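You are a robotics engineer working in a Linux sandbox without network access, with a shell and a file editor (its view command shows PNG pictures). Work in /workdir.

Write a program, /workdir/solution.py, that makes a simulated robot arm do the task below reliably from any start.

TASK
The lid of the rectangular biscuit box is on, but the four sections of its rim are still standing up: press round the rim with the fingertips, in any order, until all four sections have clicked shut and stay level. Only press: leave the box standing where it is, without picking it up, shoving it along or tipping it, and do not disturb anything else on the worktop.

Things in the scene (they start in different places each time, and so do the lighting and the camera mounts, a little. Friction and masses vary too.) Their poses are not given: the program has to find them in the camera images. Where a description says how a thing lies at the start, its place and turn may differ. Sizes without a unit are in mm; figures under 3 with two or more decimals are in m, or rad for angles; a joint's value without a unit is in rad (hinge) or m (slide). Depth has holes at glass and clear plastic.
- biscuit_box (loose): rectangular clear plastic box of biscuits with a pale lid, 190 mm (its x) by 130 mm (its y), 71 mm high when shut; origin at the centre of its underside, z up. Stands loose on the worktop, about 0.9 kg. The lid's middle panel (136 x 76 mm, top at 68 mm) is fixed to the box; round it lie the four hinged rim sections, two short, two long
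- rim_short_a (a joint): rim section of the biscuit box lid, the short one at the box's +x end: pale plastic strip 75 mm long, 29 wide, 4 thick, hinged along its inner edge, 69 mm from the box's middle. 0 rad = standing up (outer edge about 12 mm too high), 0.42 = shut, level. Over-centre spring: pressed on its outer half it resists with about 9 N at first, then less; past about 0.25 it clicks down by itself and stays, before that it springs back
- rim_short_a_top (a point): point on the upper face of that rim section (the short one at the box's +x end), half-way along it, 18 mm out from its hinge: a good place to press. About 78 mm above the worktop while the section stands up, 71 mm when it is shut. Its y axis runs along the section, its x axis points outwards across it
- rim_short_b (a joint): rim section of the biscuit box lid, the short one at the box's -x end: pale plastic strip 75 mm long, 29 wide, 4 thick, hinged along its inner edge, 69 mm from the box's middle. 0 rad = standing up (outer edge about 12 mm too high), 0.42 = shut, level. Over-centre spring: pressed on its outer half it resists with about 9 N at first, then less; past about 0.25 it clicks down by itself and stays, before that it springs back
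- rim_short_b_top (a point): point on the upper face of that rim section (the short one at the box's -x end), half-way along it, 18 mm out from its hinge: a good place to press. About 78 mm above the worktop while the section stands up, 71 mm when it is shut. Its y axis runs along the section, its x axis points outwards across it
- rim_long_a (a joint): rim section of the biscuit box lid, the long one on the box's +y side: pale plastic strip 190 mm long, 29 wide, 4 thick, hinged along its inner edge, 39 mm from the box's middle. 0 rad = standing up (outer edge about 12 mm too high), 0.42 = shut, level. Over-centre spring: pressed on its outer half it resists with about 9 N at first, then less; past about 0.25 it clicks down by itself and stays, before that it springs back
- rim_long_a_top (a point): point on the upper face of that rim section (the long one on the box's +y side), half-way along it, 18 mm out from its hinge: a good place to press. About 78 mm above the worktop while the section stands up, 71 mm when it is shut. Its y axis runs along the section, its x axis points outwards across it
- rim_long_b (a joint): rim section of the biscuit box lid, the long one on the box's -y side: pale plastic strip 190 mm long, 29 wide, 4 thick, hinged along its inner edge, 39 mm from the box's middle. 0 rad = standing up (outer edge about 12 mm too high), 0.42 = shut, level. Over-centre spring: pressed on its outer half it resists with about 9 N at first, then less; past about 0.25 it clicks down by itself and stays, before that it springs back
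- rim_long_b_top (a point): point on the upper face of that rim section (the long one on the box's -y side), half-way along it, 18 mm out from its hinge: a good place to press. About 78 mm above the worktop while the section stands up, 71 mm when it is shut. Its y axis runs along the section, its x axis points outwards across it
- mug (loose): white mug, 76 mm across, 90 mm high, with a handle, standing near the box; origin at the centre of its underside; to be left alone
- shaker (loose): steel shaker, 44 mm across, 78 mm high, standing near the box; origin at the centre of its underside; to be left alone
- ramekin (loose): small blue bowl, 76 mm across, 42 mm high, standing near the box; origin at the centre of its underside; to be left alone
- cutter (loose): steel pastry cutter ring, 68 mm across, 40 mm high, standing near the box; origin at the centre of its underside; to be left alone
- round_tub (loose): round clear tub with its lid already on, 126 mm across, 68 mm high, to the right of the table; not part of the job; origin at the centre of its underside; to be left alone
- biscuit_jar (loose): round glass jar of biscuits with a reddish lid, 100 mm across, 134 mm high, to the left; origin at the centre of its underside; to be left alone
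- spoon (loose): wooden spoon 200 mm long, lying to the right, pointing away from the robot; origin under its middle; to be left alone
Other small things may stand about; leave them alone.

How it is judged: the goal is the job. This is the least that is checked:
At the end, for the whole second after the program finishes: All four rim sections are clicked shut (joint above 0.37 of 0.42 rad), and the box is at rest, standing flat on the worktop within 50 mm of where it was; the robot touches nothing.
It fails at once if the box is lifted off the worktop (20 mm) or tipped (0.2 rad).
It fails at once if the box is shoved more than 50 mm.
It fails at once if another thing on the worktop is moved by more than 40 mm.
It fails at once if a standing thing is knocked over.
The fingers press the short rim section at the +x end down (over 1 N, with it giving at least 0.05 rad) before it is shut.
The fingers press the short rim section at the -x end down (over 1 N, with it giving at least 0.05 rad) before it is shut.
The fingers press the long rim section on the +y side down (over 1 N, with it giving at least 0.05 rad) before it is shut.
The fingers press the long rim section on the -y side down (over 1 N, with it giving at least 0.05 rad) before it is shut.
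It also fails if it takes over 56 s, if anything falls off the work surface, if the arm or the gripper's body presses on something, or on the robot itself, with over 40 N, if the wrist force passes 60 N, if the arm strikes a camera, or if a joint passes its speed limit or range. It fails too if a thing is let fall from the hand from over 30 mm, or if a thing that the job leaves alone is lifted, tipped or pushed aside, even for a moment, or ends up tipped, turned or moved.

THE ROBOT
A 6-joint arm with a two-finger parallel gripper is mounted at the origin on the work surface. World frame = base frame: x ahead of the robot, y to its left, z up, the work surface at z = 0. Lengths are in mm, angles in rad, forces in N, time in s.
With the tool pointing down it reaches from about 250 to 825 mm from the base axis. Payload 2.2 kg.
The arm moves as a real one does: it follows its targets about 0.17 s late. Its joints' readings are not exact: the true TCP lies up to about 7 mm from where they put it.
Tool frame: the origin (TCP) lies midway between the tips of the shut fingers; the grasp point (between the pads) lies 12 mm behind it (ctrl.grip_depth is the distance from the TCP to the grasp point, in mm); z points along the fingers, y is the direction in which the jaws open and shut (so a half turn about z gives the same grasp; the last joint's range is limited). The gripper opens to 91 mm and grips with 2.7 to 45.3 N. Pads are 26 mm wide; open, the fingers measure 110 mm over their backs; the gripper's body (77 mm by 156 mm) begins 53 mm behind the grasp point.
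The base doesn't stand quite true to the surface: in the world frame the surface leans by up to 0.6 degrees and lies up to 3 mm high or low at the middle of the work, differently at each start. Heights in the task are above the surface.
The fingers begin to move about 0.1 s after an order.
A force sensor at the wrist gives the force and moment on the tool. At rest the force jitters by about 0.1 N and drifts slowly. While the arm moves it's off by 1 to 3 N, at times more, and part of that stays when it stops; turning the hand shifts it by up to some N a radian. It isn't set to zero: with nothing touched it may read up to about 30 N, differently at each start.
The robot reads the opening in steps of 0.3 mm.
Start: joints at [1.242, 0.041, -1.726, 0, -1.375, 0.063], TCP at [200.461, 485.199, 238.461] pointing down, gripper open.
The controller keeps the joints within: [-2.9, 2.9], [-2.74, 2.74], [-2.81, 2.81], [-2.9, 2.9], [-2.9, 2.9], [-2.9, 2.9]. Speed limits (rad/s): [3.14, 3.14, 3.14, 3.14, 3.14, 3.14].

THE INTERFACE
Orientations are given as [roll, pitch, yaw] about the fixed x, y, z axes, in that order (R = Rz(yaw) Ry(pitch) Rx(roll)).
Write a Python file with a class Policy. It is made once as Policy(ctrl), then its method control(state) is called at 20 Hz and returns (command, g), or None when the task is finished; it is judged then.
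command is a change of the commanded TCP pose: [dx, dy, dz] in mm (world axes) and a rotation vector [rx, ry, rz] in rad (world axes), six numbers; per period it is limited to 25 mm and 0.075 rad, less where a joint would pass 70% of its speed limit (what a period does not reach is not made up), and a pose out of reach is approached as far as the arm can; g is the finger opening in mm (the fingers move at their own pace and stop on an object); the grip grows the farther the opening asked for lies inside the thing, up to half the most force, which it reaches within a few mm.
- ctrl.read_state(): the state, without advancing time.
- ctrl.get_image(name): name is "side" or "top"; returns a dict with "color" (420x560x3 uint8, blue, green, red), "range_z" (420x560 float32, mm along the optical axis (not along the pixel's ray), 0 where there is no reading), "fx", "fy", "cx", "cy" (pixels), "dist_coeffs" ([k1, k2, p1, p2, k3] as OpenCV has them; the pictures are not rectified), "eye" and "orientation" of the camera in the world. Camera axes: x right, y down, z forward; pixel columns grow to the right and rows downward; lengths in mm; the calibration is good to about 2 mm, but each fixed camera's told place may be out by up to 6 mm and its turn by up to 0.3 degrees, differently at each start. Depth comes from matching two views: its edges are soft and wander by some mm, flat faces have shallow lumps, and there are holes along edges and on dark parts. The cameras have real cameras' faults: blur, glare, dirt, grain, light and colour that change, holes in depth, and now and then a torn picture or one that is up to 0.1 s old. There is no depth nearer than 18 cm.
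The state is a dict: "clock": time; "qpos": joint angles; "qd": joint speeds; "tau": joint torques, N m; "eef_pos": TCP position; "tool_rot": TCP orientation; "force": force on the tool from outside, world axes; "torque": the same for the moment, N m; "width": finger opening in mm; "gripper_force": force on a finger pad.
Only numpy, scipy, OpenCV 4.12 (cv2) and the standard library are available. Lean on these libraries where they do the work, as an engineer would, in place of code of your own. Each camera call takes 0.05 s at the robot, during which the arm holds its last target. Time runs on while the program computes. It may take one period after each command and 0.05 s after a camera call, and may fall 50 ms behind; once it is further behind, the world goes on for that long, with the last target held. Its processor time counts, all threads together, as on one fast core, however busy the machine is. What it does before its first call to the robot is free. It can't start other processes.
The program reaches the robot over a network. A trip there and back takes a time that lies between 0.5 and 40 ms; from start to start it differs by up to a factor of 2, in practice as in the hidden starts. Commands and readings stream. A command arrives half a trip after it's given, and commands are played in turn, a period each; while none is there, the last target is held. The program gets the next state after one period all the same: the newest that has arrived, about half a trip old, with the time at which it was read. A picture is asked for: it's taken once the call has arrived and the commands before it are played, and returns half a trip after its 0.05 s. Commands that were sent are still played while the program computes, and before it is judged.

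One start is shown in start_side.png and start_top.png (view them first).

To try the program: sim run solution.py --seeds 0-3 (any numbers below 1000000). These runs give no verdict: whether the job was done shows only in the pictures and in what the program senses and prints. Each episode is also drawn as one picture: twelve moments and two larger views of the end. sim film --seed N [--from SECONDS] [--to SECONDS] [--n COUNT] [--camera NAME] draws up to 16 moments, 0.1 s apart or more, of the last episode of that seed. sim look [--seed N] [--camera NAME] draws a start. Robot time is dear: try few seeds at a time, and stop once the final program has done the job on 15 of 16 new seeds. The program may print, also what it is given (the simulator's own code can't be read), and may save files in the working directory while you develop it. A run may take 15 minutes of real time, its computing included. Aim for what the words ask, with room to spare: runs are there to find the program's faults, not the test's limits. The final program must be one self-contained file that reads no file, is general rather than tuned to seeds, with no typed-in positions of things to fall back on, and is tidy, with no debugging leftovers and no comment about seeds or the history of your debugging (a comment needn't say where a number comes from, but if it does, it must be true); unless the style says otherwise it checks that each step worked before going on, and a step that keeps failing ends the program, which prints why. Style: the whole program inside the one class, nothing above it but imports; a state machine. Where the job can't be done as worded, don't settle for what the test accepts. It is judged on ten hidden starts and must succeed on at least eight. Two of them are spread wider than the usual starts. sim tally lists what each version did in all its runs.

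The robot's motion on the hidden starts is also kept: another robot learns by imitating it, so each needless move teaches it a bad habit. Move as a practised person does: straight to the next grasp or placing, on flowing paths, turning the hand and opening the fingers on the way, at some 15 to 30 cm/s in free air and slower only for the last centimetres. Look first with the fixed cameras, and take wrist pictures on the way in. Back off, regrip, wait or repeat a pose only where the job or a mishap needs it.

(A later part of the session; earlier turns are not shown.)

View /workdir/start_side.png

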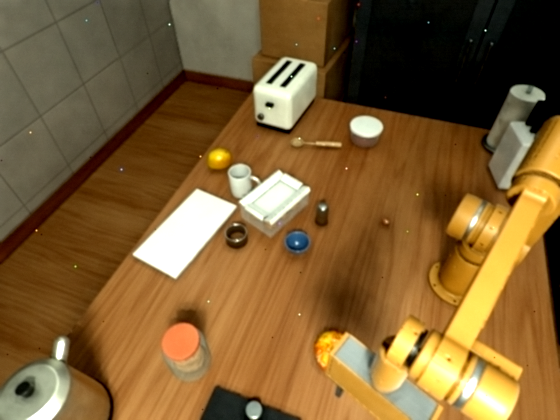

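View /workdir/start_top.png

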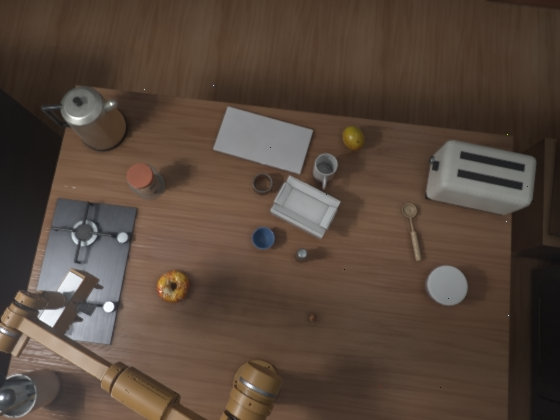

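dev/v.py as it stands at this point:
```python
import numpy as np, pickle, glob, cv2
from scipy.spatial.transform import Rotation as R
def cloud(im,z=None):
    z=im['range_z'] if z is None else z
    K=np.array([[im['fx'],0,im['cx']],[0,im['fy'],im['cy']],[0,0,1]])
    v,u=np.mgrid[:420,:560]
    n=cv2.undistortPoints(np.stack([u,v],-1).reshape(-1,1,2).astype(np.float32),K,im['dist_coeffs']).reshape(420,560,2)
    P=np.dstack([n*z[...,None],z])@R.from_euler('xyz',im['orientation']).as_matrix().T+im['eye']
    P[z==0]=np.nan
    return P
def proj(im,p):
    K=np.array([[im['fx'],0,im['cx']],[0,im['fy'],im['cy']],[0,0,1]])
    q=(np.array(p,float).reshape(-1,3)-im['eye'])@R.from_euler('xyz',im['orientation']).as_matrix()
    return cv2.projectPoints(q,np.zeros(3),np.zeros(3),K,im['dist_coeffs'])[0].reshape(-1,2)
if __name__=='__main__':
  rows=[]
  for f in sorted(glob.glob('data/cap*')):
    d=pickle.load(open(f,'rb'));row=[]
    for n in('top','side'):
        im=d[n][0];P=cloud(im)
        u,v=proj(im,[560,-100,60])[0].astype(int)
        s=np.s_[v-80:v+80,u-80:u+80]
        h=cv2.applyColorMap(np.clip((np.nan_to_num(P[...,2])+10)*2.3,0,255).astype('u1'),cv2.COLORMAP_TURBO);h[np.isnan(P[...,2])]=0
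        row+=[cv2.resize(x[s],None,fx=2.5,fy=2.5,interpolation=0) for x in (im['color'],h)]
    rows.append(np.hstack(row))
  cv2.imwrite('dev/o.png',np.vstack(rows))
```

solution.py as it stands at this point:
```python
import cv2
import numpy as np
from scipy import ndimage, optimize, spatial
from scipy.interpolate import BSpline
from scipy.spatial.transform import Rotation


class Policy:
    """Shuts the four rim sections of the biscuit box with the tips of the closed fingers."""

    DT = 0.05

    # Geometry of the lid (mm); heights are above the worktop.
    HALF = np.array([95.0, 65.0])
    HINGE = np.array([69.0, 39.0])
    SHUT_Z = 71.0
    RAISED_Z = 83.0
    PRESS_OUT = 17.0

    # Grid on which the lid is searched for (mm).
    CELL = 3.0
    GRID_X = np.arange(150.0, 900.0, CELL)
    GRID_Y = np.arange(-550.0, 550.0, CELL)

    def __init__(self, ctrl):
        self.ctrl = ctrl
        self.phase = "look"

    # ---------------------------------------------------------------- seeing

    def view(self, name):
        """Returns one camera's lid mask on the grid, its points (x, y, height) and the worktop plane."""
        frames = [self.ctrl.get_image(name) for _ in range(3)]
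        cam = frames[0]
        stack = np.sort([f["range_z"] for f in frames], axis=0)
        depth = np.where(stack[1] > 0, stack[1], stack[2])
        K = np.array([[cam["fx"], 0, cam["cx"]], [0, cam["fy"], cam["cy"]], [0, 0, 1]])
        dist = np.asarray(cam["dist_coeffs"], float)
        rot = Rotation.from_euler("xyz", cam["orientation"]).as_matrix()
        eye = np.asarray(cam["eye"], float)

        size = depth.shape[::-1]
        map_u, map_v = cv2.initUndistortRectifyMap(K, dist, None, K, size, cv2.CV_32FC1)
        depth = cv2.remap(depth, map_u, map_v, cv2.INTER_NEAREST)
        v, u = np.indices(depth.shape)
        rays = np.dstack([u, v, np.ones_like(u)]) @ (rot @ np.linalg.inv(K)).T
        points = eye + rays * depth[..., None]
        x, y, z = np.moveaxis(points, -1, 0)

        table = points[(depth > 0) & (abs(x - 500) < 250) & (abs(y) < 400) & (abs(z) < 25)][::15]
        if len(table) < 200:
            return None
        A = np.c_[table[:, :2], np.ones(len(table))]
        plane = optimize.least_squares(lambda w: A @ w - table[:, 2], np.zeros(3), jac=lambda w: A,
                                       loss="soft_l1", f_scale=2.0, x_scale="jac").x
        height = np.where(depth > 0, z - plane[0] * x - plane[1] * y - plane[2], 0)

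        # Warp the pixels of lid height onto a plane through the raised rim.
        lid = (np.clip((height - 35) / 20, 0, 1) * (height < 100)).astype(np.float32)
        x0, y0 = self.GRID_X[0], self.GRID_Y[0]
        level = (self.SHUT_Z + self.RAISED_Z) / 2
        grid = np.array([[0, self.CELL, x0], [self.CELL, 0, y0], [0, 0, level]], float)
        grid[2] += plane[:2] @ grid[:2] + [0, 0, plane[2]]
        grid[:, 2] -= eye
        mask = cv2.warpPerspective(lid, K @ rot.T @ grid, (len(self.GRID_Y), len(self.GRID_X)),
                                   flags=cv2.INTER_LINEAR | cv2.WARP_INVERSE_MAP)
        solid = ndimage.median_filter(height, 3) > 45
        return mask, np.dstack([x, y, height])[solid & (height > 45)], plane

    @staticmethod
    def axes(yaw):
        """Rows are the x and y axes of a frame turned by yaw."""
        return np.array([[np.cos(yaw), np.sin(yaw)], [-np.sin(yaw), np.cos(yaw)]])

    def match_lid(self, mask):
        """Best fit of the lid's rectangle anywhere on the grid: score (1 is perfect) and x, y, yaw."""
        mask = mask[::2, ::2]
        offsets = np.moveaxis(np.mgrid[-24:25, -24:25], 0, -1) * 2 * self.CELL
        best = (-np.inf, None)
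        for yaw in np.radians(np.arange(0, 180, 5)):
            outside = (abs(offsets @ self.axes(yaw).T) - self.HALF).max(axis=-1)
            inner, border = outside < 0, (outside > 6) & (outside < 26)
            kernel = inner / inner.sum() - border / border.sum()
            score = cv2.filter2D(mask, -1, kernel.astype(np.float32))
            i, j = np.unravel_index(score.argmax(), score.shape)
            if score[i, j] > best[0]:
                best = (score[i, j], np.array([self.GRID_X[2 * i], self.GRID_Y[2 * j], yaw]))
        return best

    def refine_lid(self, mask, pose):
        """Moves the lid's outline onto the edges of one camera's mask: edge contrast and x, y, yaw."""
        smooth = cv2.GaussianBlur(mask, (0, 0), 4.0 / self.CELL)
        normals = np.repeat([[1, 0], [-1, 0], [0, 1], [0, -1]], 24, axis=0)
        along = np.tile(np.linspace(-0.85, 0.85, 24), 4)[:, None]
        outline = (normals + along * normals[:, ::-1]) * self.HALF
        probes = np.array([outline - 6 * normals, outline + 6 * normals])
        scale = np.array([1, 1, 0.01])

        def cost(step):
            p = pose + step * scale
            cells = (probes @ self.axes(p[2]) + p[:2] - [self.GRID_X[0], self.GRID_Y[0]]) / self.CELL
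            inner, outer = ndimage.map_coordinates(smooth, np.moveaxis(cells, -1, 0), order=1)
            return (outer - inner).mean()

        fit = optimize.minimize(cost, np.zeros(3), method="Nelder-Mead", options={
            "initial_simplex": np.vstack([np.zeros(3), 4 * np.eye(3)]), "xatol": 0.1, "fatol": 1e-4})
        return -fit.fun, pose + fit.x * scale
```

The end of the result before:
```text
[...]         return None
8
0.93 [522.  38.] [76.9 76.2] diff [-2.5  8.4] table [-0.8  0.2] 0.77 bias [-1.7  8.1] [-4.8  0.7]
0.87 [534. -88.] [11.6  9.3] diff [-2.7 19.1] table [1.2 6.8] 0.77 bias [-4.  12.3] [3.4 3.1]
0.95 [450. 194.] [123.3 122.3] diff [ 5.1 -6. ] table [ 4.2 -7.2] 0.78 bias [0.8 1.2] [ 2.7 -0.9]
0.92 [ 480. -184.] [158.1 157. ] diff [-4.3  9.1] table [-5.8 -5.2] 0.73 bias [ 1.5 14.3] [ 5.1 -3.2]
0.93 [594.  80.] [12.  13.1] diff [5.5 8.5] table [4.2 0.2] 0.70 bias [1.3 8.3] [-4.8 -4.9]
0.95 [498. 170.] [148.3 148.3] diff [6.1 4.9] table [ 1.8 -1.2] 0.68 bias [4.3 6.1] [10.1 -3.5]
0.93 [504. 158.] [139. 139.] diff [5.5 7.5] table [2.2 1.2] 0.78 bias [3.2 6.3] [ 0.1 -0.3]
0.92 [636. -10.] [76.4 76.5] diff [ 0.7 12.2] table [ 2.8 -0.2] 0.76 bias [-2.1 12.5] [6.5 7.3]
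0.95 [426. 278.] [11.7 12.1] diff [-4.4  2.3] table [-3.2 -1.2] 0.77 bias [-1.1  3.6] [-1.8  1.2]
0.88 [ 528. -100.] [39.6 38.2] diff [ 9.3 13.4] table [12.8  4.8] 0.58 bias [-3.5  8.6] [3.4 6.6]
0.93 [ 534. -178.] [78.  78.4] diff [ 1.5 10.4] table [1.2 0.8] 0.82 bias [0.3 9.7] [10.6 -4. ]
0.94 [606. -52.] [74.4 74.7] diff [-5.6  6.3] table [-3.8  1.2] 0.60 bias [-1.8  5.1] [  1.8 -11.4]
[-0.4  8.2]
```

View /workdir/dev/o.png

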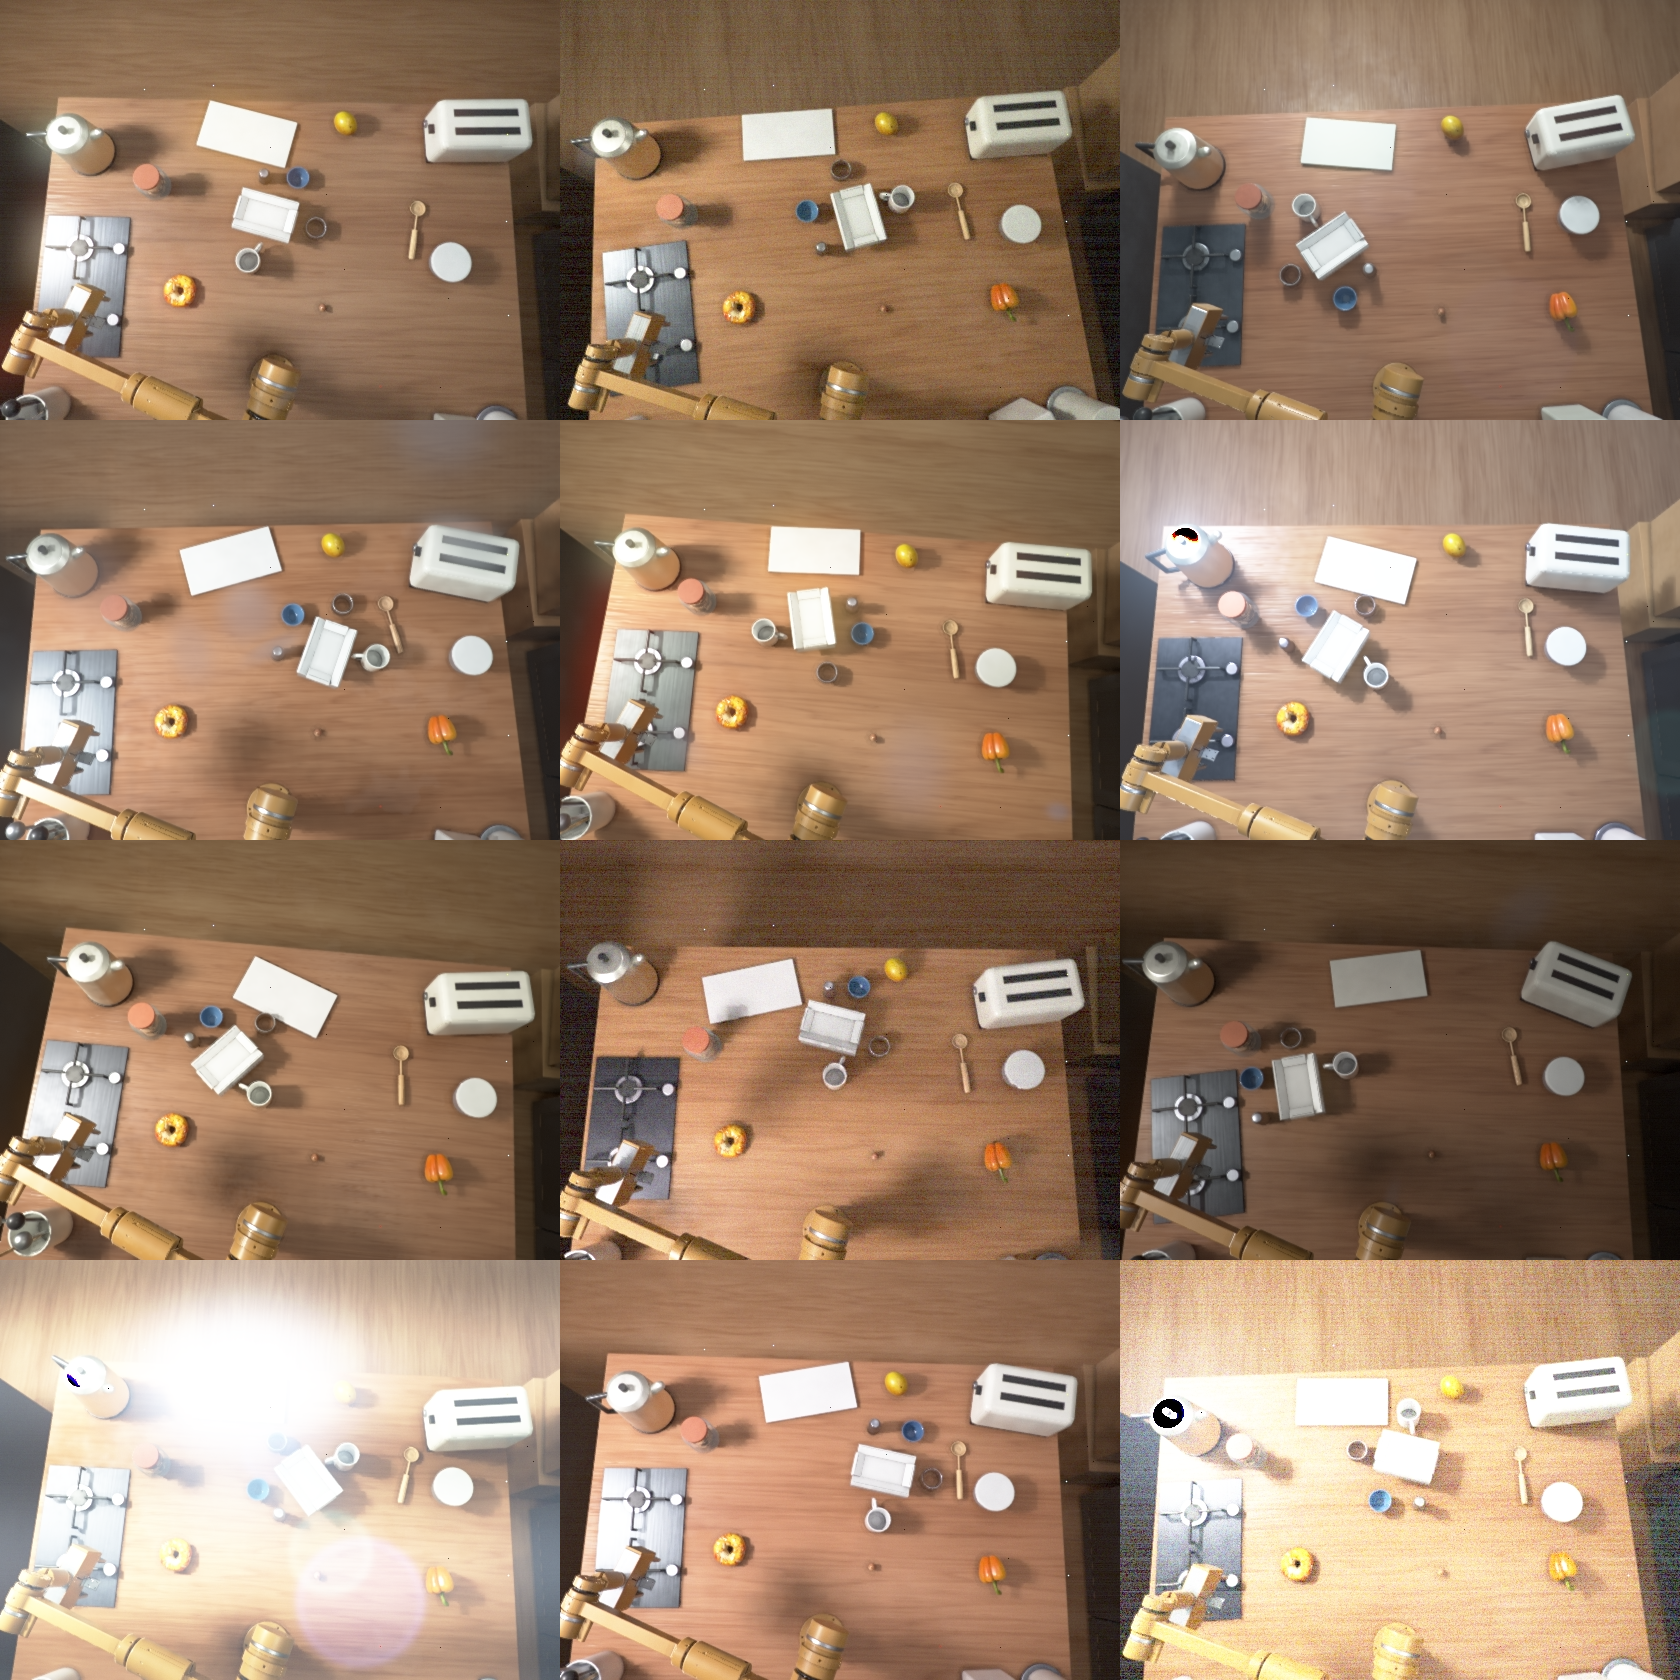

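```bash
cd /workdir; cat > dev/e.py <<'E'
import sys,time;sys.path[:0]=['dev','.']
from v import *
from solution import Policy
from scipy import ndimage
class C:
    def __init__(s,d):s.d=d;s.i=0
    def get_image(s,n):s.i+=1;return s.d[n][s.i%len(s.d[n])]
np.set_printoptions(precision=2,suppress=True)
T=[];tiles=[]
for f in sorted(glob.glob('data/cap*'))[:12]:
    d=pickle.load(open(f,'rb'));p=Policy(C(d))
    V=[p.view(n) for n in('top','side')]
    sc,pose=p.match_lid((V[0][0]+V[1][0])/2)
    for n,v in zip(('top','side'),V):
        q=p.refine_lid(v[0],pose)[1];ax=p.axes(q[2]);e=d[n][0]['eye'];t=(e[:2]-q[:2])/(e[2]-77)
        y,x=np.mgrid[-100:100,-130:130];c=(np.dstack([x,y])@ax+q[:2]-[p.GRID_X[0],p.GRID_Y[0]])/3
        m=ndimage.map_coordinates(v[0],np.moveaxis(c,-1,0),order=1)
        T.append((n,'x',abs(ax[0]@t),np.median(m[60:140,10:-10].sum(1))-190));T.append((n,'y',abs(ax[1]@t),np.median(m[10:-10,60:200].sum(0))-130))
        m=(m*200).astype('u1');cv2.rectangle(m,(35,35),(225,165),255);tiles.append(m)
for r in sorted(T):print(r[0],r[1],'%.2f %.1f'%r[2:])
cv2.imwrite('dev/o.png',np.vstack([np.hstack(tiles[i:i+6]) for i in range(0,24,6)]))
E
python3 dev/e.py | paste - - - -
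```

View /workdir/dev/o.png

```text
side x 0.05 4.6	side x 0.15 5.1	side x 0.18 2.1	side x 0.33 5.3
side x 0.56 11.4	side x 0.62 9.1	side x 0.62 7.1	side x 0.62 4.9
side x 0.69 7.9	side x 0.70 10.6	side x 0.76 12.0	side x 0.91 12.2
side y 0.16 7.0	side y 0.26 9.6	side y 0.37 8.0	side y 0.46 4.2
side y 0.50 10.0	side y 0.51 9.3	side y 0.58 10.6	side y 0.59 9.5
side y 0.74 12.4	side y 0.84 15.7	side y 0.88 10.3	side y 0.92 15.0
top x 0.04 8.4	top x 0.05 7.4	top x 0.06 7.0	top x 0.06 3.8
top x 0.07 6.6	top x 0.08 4.4	top x 0.08 6.9	top x 0.11 7.9
top x 0.15 2.9	top x 0.19 9.0	top x 0.19 8.6	top x 0.25 -0.3
top y 0.02 12.0	top y 0.04 7.2	top y 0.10 8.8	top y 0.17 7.0
top y 0.18 7.9	top y 0.18 5.1	top y 0.19 3.9	top y 0.20 8.3
top y 0.20 8.2	top y 0.23 6.3	top y 0.24 9.7	top y 0.25 6.4
```

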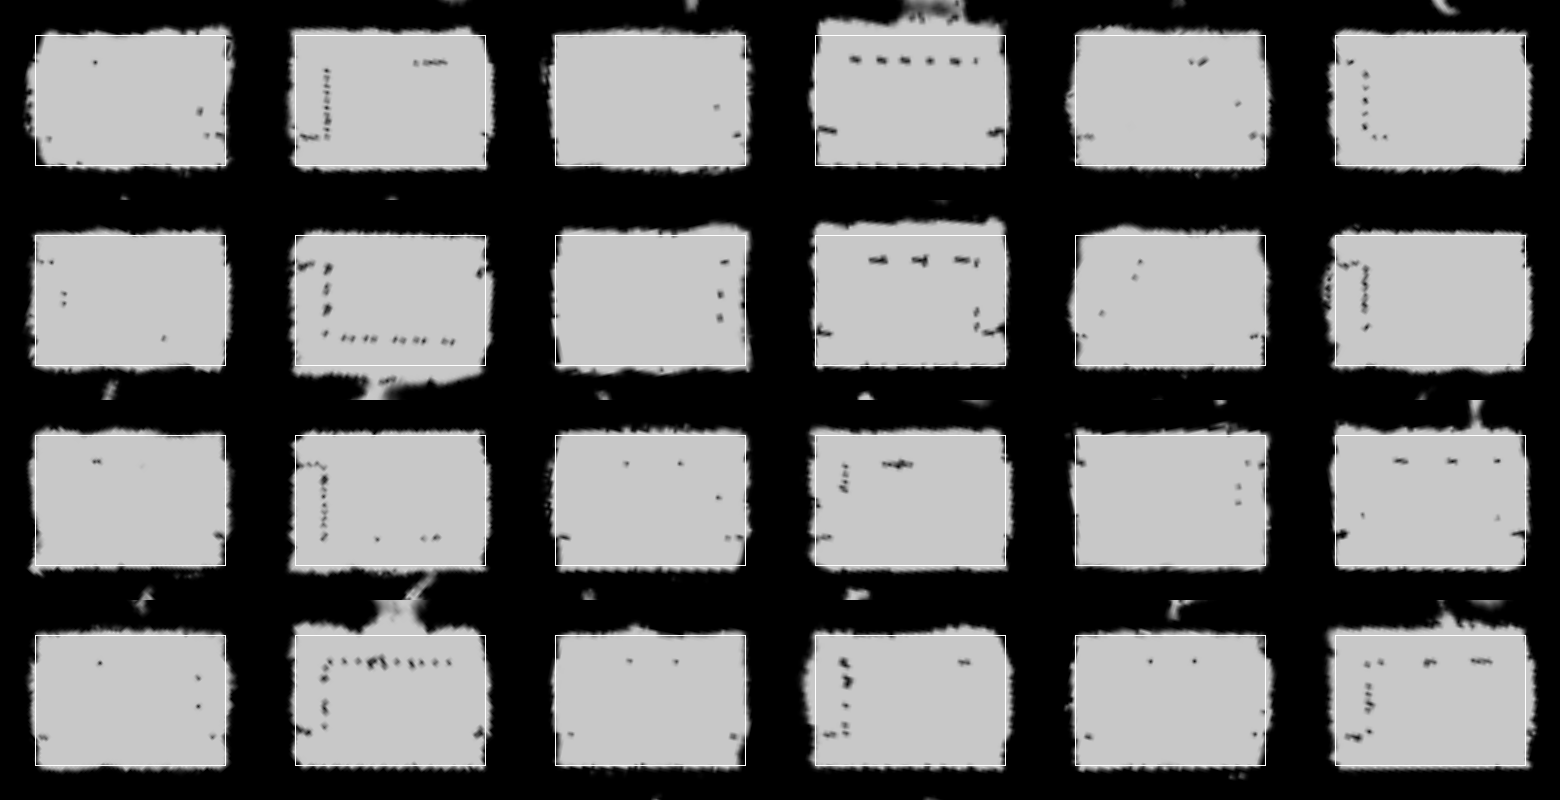

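```bash
cd /workdir; python3 - <<'E'
s=open('solution.py').read()
s=s.replace("[solid & (height > 45)], plane","[solid & (height > 45)], plane, eye")
s=s.replace("def refine_lid(self, mask, pose):","def refine_lid(self, mask, eye, pose):")
s=s.replace("""        probes = np""","""        slant = self.axes(pose[2]) @ (eye[:2] - pose[:2]) / eye[2]
        outline += normals * (3.0 + 5.0 * abs(slant))
        probes = np""")
open('solution.py','w').write(s)
E
sed -i 's/refine_lid(v\[0\],pose)/refine_lid(v[0],v[3],pose)/' dev/b.py; python3 dev/b.py
```

```text
0.93 [522.  38.] [76.7 76.1] diff [-1.9  9.6] table [-0.8  0.2] 0.77 bias [-1.2  9.4] [-4.8  0.7]
0.87 [534. -88.] [12.4 10.1] diff [-1.6 13. ] table [1.2 6.8] 0.77 bias [-2.8  6.3] [3.4 3.1]
0.95 [450. 194.] [124.3 122.5] diff [ 4.5 -6.5] table [ 4.2 -7.2] 0.78 bias [0.3 0.7] [ 2.7 -0.9]
0.92 [ 480. -184.] [158.2 159.2] diff [-7.   4.2] table [-5.8 -5.2] 0.73 bias [-1.2  9.4] [ 5.1 -3.2]
0.93 [594.  80.] [11.2 12.4] diff [6.4 3.2] table [4.2 0.2] 0.70 bias [2.2 3. ] [-4.8 -4.9]
0.95 [498. 170.] [148.6 149. ] diff [5.9 3.6] table [ 1.8 -1.2] 0.68 bias [4.2 4.9] [10.1 -3.5]
0.93 [504. 158.] [138.8 138.5] diff [4.5 6.5] table [2.2 1.2] 0.78 bias [2.2 5.2] [ 0.1 -0.3]
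0.92 [636. -10.] [76.3 76.3] diff [ 0.9 12.9] table [ 2.8 -0.2] 0.76 bias [-1.9 13.2] [6.5 7.3]
0.95 [426. 278.] [11.1 12.2] diff [-4.1  1.3] table [-3.2 -1.2] 0.77 bias [-0.9  2.5] [-1.8  1.2]
0.88 [ 528. -100.] [39.7 38.6] diff [11.8 10.9] table [12.8  4.8] 0.58 bias [-0.9  6.1] [3.4 6.6]
0.93 [ 534. -178.] [77.8 77. ] diff [1.2 8.8] table [1.2 0.8] 0.82 bias [-0.   8.1] [10.6 -4. ]
0.94 [606. -52.] [74.4 73.8] diff [-3.1  6. ] table [-3.8  1.2] 0.60 bias [0.6 4.7] [  1.8 -11.4]
[-0.4  5.7]
```

```bash
cd /workdir; cat > solution.py <<'E'
import cv2
import numpy as np
from scipy import interpolate, ndimage, optimize, spatial
from scipy.spatial.transform import Rotation


class Policy:
    """Shuts the four rim sections of the biscuit box with the tips of the closed fingers.

    States: look -> (travel -> touch -> push -> seat) for each section -> leave -> done.
    The lid is found in the depth pictures; each press is checked by feel: the section must
    resist, give way with a click and then stop the fingers at the same level as the others.
    Lengths are in mm, forces in N, angles in rad.
    """

    DT = 0.05

    # The lid. Sections are numbered round the rim.
    NAMES = ("short section at one end", "first long section",
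             "short section at the other end", "second long section")
    NORMALS = np.array([[1.0, 0.0], [0.0, 1.0], [-1.0, 0.0], [0.0, -1.0]])
    HALF = np.array([95.0, 65.0])       # half length and half width
    PRESS_AT = np.array([87.0, 57.0])   # from the middle to the press points
    SLIDE = (8.0, 45.0)                 # how far a press may move along a short or a long section
    SHUT_Z = 71.0                       # above the worktop
    RISE = 12.0                         # of the outer edge of a section that stands up

    # Room for the hand.
    FINGER_ROOM = 42.0                  # from the TCP to a thing as high as the lid
    BODY_HALF = np.array([55.0, 78.0])  # gripper's body along tool x and y, with its side bracket
    BODY_ROOM = 25.0

    # Grid on which the lid is searched for.
    CELL = 3.0
    GRID_X = np.arange(150.0, 900.0, CELL)
    GRID_Y = np.arange(-550.0, 550.0, CELL)

    # Motion.
    FREE_SPEED = 280.0
    ACCEL = 900.0
    PRESS_SPEED = 20.0
    SEAT_SPEED = 6.0

    # Feel.
    TOUCH_FORCE = 3.5
    BLOCKED_FORCE = 20.0
    BUMP_FORCE = 15.0
    LEVEL_TOLERANCE = 4.0
    MAX_TRIES = 3

    def __init__(self, ctrl):
        self.ctrl = ctrl
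        self.states = {"look": self.look, "travel": self.travel, "touch": self.touch,
                       "push": self.push, "seat": self.seat, "leave": self.leave}
        self.state = "look"
        self.looks = 0
        self.target = None          # commanded TCP position
        self.path = []              # commands still to be given
        self.centre = None          # of the lid, in the world
        self.box_axes = None
        self.spots = None           # press points, in the box's frame
        self.tilt = None            # slope of the worktop
        self.seen_level = None      # z of the shut lid's middle, by the cameras
        self.felt_levels = {}       # the same by feel, for each section that is shut
        self.order = []
        self.section = None
        self.tries = [0] * 4
        self.pos = None
        self.force = None
        self.free_force = None      # the force reading with nothing touched
        self.recent = []
        self.touch_z = None
        self.peak = 0.0

    def control(self, state):
        self.pos = np.array(state["eef_pos"], float)
        self.force = np.array(state["force"], float)
        if self.target is None:
            self.target, self.free_force = self.pos.copy(), self.force
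        command = None
        while command is None:      # a state that gives no command has handed over to the next
            if self.state == "done":
                return None
            command = self.states[self.state](state)
        self.target = self.target + command[:3]
        return command, 0.0

    # ------------------------------------------------------------------ states

    def look(self, state):
        """Finds the lid, plans the presses and sets off for the nearest section."""
        self.looks += 1
        views = [v for v in map(self.view, ("top", "side")) if v is not None]
        fits = self.find_lid(views)
        if not fits:
            if self.looks >= self.MAX_TRIES:
                print("Stopped: the cameras do not show the biscuit box's lid.")
                self.state = "done"
            return None

        pose = np.mean([pose for _, pose in fits], axis=0)
        plane = np.mean([view["plane"] for view in views], axis=0)
        self.centre, self.box_axes, self.tilt = pose[:2], self.axes(pose[2]), plane[:2]
        # The cameras' idea of the worktop's height is no better than the nominal z = 0: split them.
        self.seen_level = self.SHUT_Z + 0.5 * plane @ [*self.centre, 1.0]

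        view, own_pose = fits[0]
        things = np.c_[(view["things"][:, :2] - own_pose[:2]) @ self.box_axes.T, view["things"][:, 2]]
        self.spots = self.choose_spots(things)
        first = min(range(4), key=lambda k: np.linalg.norm(self.spot(k) - self.pos[:2]))
        self.order = [(first + k) % 4 for k in range(4)]

        start = Rotation.from_euler("xyz", state["tool_rot"])
        yaw = self.choose_yaw(things, pose[2], state["tool_rot"][2])
        turn = (Rotation.from_euler("xyz", [np.pi, 0.0, yaw]) * start.inv()).as_rotvec()
        self.section = first
        end = self.hover_point()
        halfway = np.r_[(self.target[:2] + end[:2]) / 2, self.target[2]]
        self.plan([halfway, end + [0, 0, 120], end], self.PRESS_SPEED, turn)
        self.state = "travel"
        return None

    def travel(self, state):
        """Follows the planned path to just above a section."""
        in_the_air = self.pos[2] > self.shut_z() + self.RISE
        if in_the_air and np.linalg.norm(self.force - self.free_force) > self.BUMP_FORCE:
            return self.finish("Stopped: the hand met something on its way to the lid.")
        if self.path:
            return self.path.pop(0)
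        self.recent = [self.force]
        self.state = "touch"
        return None

    def touch(self, state):
        """Comes down until the section is felt, zeroing the force sensor on the way."""
        self.free_force = np.median(self.recent[-7:], axis=0)
        self.recent.append(self.force)
        if self.load() > self.TOUCH_FORCE and self.pos[2] < self.hover_point()[2]:
            self.touch_z, self.peak = self.pos[2], self.load()
            self.state = "push"
            return None
        return self.descend(self.PRESS_SPEED)

    def push(self, state):
        """Pushes on, slower the harder it gets, until the resistance falls away: the click."""
        load = self.load()
        self.peak = max(self.peak, load)
        if load < 0.4 * self.peak and self.pos[2] < self.touch_z - 2.0:
            self.state = "seat"
            return None
        if load > self.BLOCKED_FORCE:
            # Still flat at the lid's level after a second, shifted press: it is shut already.
            flat = bool(self.felt_levels) and abs(self.pos[2] - self.shut_z()) < 1.5
            if flat and self.tries[self.section] > 0:
                return self.section_shut()
            return self.retry("it does not give way", outwards=10.0)
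        return self.descend(self.PRESS_SPEED * np.clip((self.BLOCKED_FORCE - load) / 12, 0.25, 1))

    def seat(self, state):
        """Follows the section down until it is felt lying on its stop."""
        if self.load() > max(self.TOUCH_FORCE, 0.4 * self.peak + 1.0):
            return self.section_shut()
        return self.descend(self.SEAT_SPEED)

    def leave(self, state):
        """Lifts the hand clear of the lid."""
        if self.path:
            return self.path.pop(0)
        self.state = "done"
        return None

    # ------------------------------------------------------------- transitions

    def section_shut(self):
        """Notes the level felt, checks it against the other sections' and moves on."""
        self.felt_levels[self.section] = self.pos[2] - self.tilt @ (self.pos[:2] - self.centre)
        lowest = min(self.felt_levels.values())
        for k, level in list(self.felt_levels.items()):
            if level > lowest + self.LEVEL_TOLERANCE:
                del self.felt_levels[k]
                self.section = k
                return self.retry("it does not lie level with the others", outwards=0.0)
        remaining = [k for k in self.order if k not in self.felt_levels]
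        if not remaining:
            return self.finish("All four rim sections are shut and level.")
        self.section = remaining[0]
        return self.hop()

    def retry(self, why, outwards):
        """Presses the section again, with the lid's place corrected, or gives up."""
        self.tries[self.section] += 1
        if self.tries[self.section] >= self.MAX_TRIES:
            return self.finish(f"Stopped: the {self.NAMES[self.section]} will not shut: {why}.")
        print(f"Pressing the {self.NAMES[self.section]} again: {why}.")
        self.centre = self.centre + outwards * self.NORMALS[self.section] @ self.box_axes
        return self.hop()

    def hop(self):
        """Sets off in a low arc to above the current section."""
        end = self.hover_point()
        top = end[2] + 25.0
        self.plan([np.r_[self.target[:2], top], np.r_[end[:2], top], end], self.PRESS_SPEED)
        self.state = "travel"

    def finish(self, message):
        print(message)
        self.plan([self.target + [0, 0, 70]], 0.0)
        self.state = "leave"

    # ------------------------------------------------------------------ moving

    def load(self):
        """Upward force on the fingertips."""
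        return self.force[2] - self.free_force[2]

    def spot(self, section):
        return self.centre + self.spots[section] @ self.box_axes

    def shut_z(self):
        """TCP height at which the current section is expected to lie shut."""
        level = np.mean(list(self.felt_levels.values())) if self.felt_levels else self.seen_level
        return level + self.tilt @ (self.spot(self.section) - self.centre)

    def height_margin(self):
        return 7.0 if self.felt_levels else 14.0

    def hover_point(self):
        return np.r_[self.spot(self.section), self.shut_z() + self.RISE + self.height_margin()]

    def descend(self, speed):
        """One step down, unless the fingers are already too low to be on the lid."""
        if self.target[2] < self.shut_z() - self.height_margin() - 4.0:
            return self.retry("the fingers passed beside it", outwards=-12.0)
        return np.array([0.0, 0.0, -speed * self.DT, 0.0, 0.0, 0.0])

    def plan(self, controls, end_speed, turn=(0.0, 0.0, 0.0)):
        """Makes the commands for a Bezier curve from the present target, turning the hand on the way."""
        curve = interpolate.BPoly(np.array([self.target, *controls])[:, None], [0, 1])
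        u = np.linspace(0, 1, 300)
        points, d1 = curve(u), curve(u, 1)
        d2 = np.gradient(d1, u, axis=0)
        bend = np.linalg.norm(np.cross(d1, d2), axis=1) / (np.linalg.norm(d1, axis=1) ** 3 + 1e-9)
        steps = np.linalg.norm(np.diff(points, axis=0), axis=1)
        s = np.r_[0, np.cumsum(steps)]

        # Squared speed, limited by the bends and by the acceleration from both ends.
        v2 = np.minimum(self.FREE_SPEED ** 2, self.ACCEL / (bend + 1e-9))
        v2[0], v2[-1] = 0.0, end_speed ** 2
        gain = 2 * self.ACCEL * s
        v2 = np.minimum.accumulate(v2 - gain) + gain
        v2 = np.minimum.accumulate((v2 + gain)[::-1])[::-1] - gain
        v = np.sqrt(np.maximum(v2, 0))
        t = np.r_[0, np.cumsum(2 * steps / (v[1:] + v[:-1]))]

        at = np.interp(np.linspace(0, t[-1], int(np.ceil(t[-1] / self.DT)) + 1), t, u)
        share = np.clip(np.interp(at, u, s) / (0.9 * s[-1]), 0, 1)
        share = share ** 2 * (3 - 2 * share)
        self.path = list(np.diff(np.c_[curve(at), np.outer(share, turn)], axis=0))

    def choose_spots(self, things):
        """Press points: mid-section, or slid along it as far as a close neighbour requires."""
        beside = things[(abs(things[:, :2]) - self.HALF).max(axis=1) > 14.0, :2]
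        tree = spatial.cKDTree(beside)
        spots = []
        for k, normal in enumerate(self.NORMALS):
            slides = np.linspace(-1, 1, 19) * self.SLIDE[k % 2]
            options = normal * self.PRESS_AT + np.outer(slides, normal[::-1])
            lack = np.maximum(self.FINGER_ROOM - tree.query(options)[0], 0)
            spots.append(options[np.argmin(abs(slides) + 5 * lack)])
        return np.array(spots)

    def choose_yaw(self, things, box_yaw, start_yaw):
        """One yaw for all presses, with a short turn and the gripper's body clear of tall things.

        Held diagonally to the box, the fingertips span some 30 mm across every section, which
        takes up the errors of the cameras and the arm.
        """
        tall = things[things[:, 2] > 115.0, :2]
        offsets = (tall[:, None] - self.spots).reshape(-1, 2)
        bearing = np.arctan2(self.centre[1], self.centre[0])
        easiest = (start_yaw + bearing) / 2

        def cost(yaw):
            gaps = (abs(offsets @ self.axes(yaw - box_yaw).T) - self.BODY_HALF).max(axis=1)
            return abs(yaw - easiest) + 0.2 * (self.BODY_ROOM - gaps.min(initial=self.BODY_ROOM))

        yaws = box_yaw + np.pi / 4 + np.pi / 2 * np.arange(-5, 3)
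        return min(yaws[abs(yaws - easiest) <= np.pi / 2], key=cost)

    # ------------------------------------------------------------------ seeing

    @staticmethod
    def axes(yaw):
        """Rows are the x and y axes of a frame turned by yaw."""
        return np.array([[np.cos(yaw), np.sin(yaw)], [-np.sin(yaw), np.cos(yaw)]])

    def view(self, name):
        """One camera's worktop plane, lid-high mask on the grid and standing things (x, y, height)."""
        frames = [self.ctrl.get_image(name) for _ in range(3)]
        stack = np.sort([frame["range_z"] for frame in frames], axis=0)
        depth = np.where(stack[1] > 0, stack[1], stack[2])
        cam = frames[0]
        K = np.array([[cam["fx"], 0, cam["cx"]], [0, cam["fy"], cam["cy"]], [0, 0, 1]])
        rot = Rotation.from_euler("xyz", cam["orientation"]).as_matrix()
        eye = np.asarray(cam["eye"], float)

        maps = cv2.initUndistortRectifyMap(K, np.asarray(cam["dist_coeffs"], float), None, K,
                                           depth.shape[::-1], cv2.CV_32FC1)
        depth = cv2.remap(depth, *maps, cv2.INTER_NEAREST)
        v, u = np.indices(depth.shape)
        rays = np.dstack([u, v, np.ones_like(u)]) @ (rot @ np.linalg.inv(K)).T
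        points = eye + rays * depth[..., None]
        x, y, z = np.moveaxis(points, -1, 0)

        table = points[(depth > 0) & (abs(x - 500) < 250) & (abs(y) < 400) & (abs(z) < 25)][::15]
        if len(table) < 200:
            return None
        A = np.c_[table[:, :2], np.ones(len(table))]
        plane = optimize.least_squares(lambda w: A @ w - table[:, 2], np.zeros(3), jac=lambda w: A,
                                       loss="soft_l1", f_scale=2.0, x_scale="jac").x
        height = np.where(depth > 0, z - plane[0] * x - plane[1] * y - plane[2], 0)
        height = cv2.medianBlur(height.astype(np.float32), 3)

        # Warp the pixels of about the lid's height onto the plane of the lid.
        lid = np.clip((height - 35) / 20, 0, 1) * (height < 100)
        grid = np.array([[0, self.CELL, self.GRID_X[0]], [self.CELL, 0, self.GRID_Y[0]],
                         [0, 0, self.SHUT_Z + plane[2]]])
        grid[2] += plane[:2] @ grid[:2]
        grid[:, 2] -= eye
        mask = cv2.warpPerspective(lid, K @ rot.T @ grid, (len(self.GRID_Y), len(self.GRID_X)),
                                   flags=cv2.INTER_LINEAR | cv2.WARP_INVERSE_MAP)
        things = np.dstack([x, y, height])[(depth > 0) & (height > 45) & (height < 200)]
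        return {"plane": plane, "mask": mask, "things": things, "eye": eye}

    def find_lid(self, views):
        """Pairs of a view and the lid's x, y, yaw in it, for the views that show the lid well."""
        masks = [view["mask"] for view in views]
        if len(masks) > 1:
            masks.insert(0, np.mean(masks, axis=0))
        for mask in masks:
            score, rough = self.match_lid(mask)
            if score > 0.7:
                fits = [(view, *self.refine_lid(view, rough)) for view in views]
                return [(view, pose) for view, contrast, pose in fits if contrast > 0.45]
        return []

    def match_lid(self, mask):
        """Best fit of the lid's rectangle anywhere on the grid: score (1 is perfect) and x, y, yaw."""
        mask = mask[::2, ::2]
        offsets = np.moveaxis(np.mgrid[-24:25, -24:25], 0, -1) * 2 * self.CELL
        best = (-np.inf, None)
        for yaw in np.radians(np.arange(0, 180, 5)):
            outside = (abs(offsets @ self.axes(yaw).T) - self.HALF).max(axis=-1)
            inner, border = outside < 0, (outside > 6) & (outside < 26)
            kernel = inner / inner.sum() - border / border.sum()
            score = cv2.filter2D(mask, -1, kernel.astype(np.float32), borderType=cv2.BORDER_CONSTANT)
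            i, j = np.unravel_index(score.argmax(), score.shape)
            if score[i, j] > best[0]:
                best = (score[i, j], np.array([self.GRID_X[2 * i], self.GRID_Y[2 * j], yaw]))
        return best

    def refine_lid(self, view, pose):
        """Moves the lid's outline onto the edges in one view: edge contrast and x, y, yaw."""
        smooth = cv2.GaussianBlur(view["mask"], (0, 0), 4.0 / self.CELL)
        normals = np.repeat(self.NORMALS, 24, axis=0)
        along = np.tile(np.linspace(-0.85, 0.85, 24), 4)[:, None]
        # The rim's skirt widens the outline, the more so the more slanting the view.
        slant = self.axes(pose[2]) @ (view["eye"][:2] - pose[:2]) / view["eye"][2]
        outline = (normals + along * normals[:, ::-1]) * self.HALF + normals * (3 + 5 * abs(slant))
        probes = np.array([outline - 6 * normals, outline + 6 * normals])
        scale = np.array([1, 1, 0.01])

        def cost(step):
            x, y, yaw = pose + step * scale
            cells = (probes @ self.axes(yaw) + [x - self.GRID_X[0], y - self.GRID_Y[0]]) / self.CELL
            inner, outer = ndimage.map_coordinates(smooth, np.moveaxis(cells, -1, 0), order=1)
            return (outer - inner).mean()

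        fit = optimize.minimize(cost, np.zeros(3), method="Nelder-Mead", options={
            "initial_simplex": np.vstack([np.zeros(3), 4 * np.eye(3)]), "xatol": 0.1, "fatol": 1e-4})
        return -fit.fun, pose + fit.x * scale
E
cat > dev/t.py <<'E'
import sys,time;sys.path[:0]=['dev','.']
from v import *
from solution import Policy
class C:
    def __init__(s,d):s.d=d;s.i=0
    def get_image(s,n):s.i+=1;return s.d[n][s.i%len(s.d[n])]
np.set_printoptions(precision=1,suppress=True,linewidth=200)
T=[]
for f in sorted(glob.glob('data/cap*')):
    d=pickle.load(open(f,'rb'));p=Policy(C(d));p.control(d['st'])
    V=[p.view(n) for n in('top','side')];sc,r=p.match_lid((V[0]['mask']+V[1]['mask'])/2);F=[p.refine_lid(v,r) for v in V]
    P=np.array(p.path)
    print('%.2f %.2f %.2f'%(sc,F[0][0],F[1][0]),p.centre,(F[1][1]-F[0][1])[:2],p.spots.ravel(),len(P),'%.2f %.3f'%(P[:,5].sum(),abs(P[:,5]).max()))
    im=d['top'][0];y,x=np.mgrid[-200:200.,-200:200.]
    w=np.dstack([x,y])@p.box_axes+F[0][1][:2]
    t=cv2.remap(im['color'],proj(im,np.dstack([w,x*0+78])).reshape(400,400,2).astype('f4'),None,1)
    for q in (V[0]['things'][:,:2]-F[0][1][:2])@p.box_axes.T:
        if (abs(q)-p.HALF).max()>14: cv2.circle(t,tuple((q+200).astype(int).tolist()),1,(0,255,0))
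    for q in p.spots: cv2.circle(t,tuple((q+200).astype(int).tolist()),15,(0,0,255))
    T.append(t)
cv2.imwrite('dev/o.png',np.vstack([np.hstack(T[i:i+4]) for i in range(0,12,4)]))
E
python3 dev/t.py
```

View /workdir/dev/o.png

```text
0.95 0.73 0.77 [520.5  34.4] [-1.3  4.5] [ 87.   0.   0.  57. -87.   0.   0. -57.] 45 -0.63 0.026
0.90 0.76 0.70 [535.5 -91.6] [-0.4  7.3] [ 87.   0.   0.  57. -87.   0.   0. -57.] 53 -0.20 0.007
0.93 0.76 0.76 [449.1 193.6] [  5.4 -11.9] [ 87.   0.   0.  57. -87.   0.   0. -57.] 31 0.19 0.012
0.92 0.77 0.72 [ 480.6 -188.3] [-6.3 -2.6] [ 87.   0.   0.  57. -87.   0.   0. -57.] 57 -0.77 0.025
0.93 0.69 0.76 [593.5  77.9] [ 7.1 -0.9] [ 87.   0.   0.  57. -87.   0.   0. -57.] 46 -0.19 0.008
0.95 0.73 0.75 [498.8 168.3] [ 7.3 -0.7] [ 87.   0.   0.  57. -87.   0.   0. -57.] 35 -0.93 0.052
0.94 0.76 0.74 [506.4 154.6] [4.9 3.1] [ 87.   0. -10.  57. -87.   0.   0. -57.] 36 -1.11 0.060
0.96 0.78 0.76 [640.8 -11. ] [1.4 6.8] [ 87.   0.   0.  57. -87.   0. -15. -57.] 53 -0.63 0.022
0.95 0.76 0.76 [429.3 275.9] [-3.8 -2.8] [ 87.   0.   0.  57. -87.   0.   0. -57.] 29 -0.19 0.013
0.92 0.78 0.71 [ 528.8 -106.4] [10.9  6.1] [ 87.   0.   0.  57. -87.   0.   0. -57.] 53 -1.29 0.044
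0.95 0.74 0.73 [ 537.8 -179.4] [1.7 3.2] [ 87.   0.   0.  57. -87.   0.   0. -57.] 57 -0.61 0.019
0.94 0.74 0.76 [610.3 -54.7] [-2.9  0.9] [ 87.   0.   0.  57. -87.   0. -25. -57.] 54 -0.67 0.023
```

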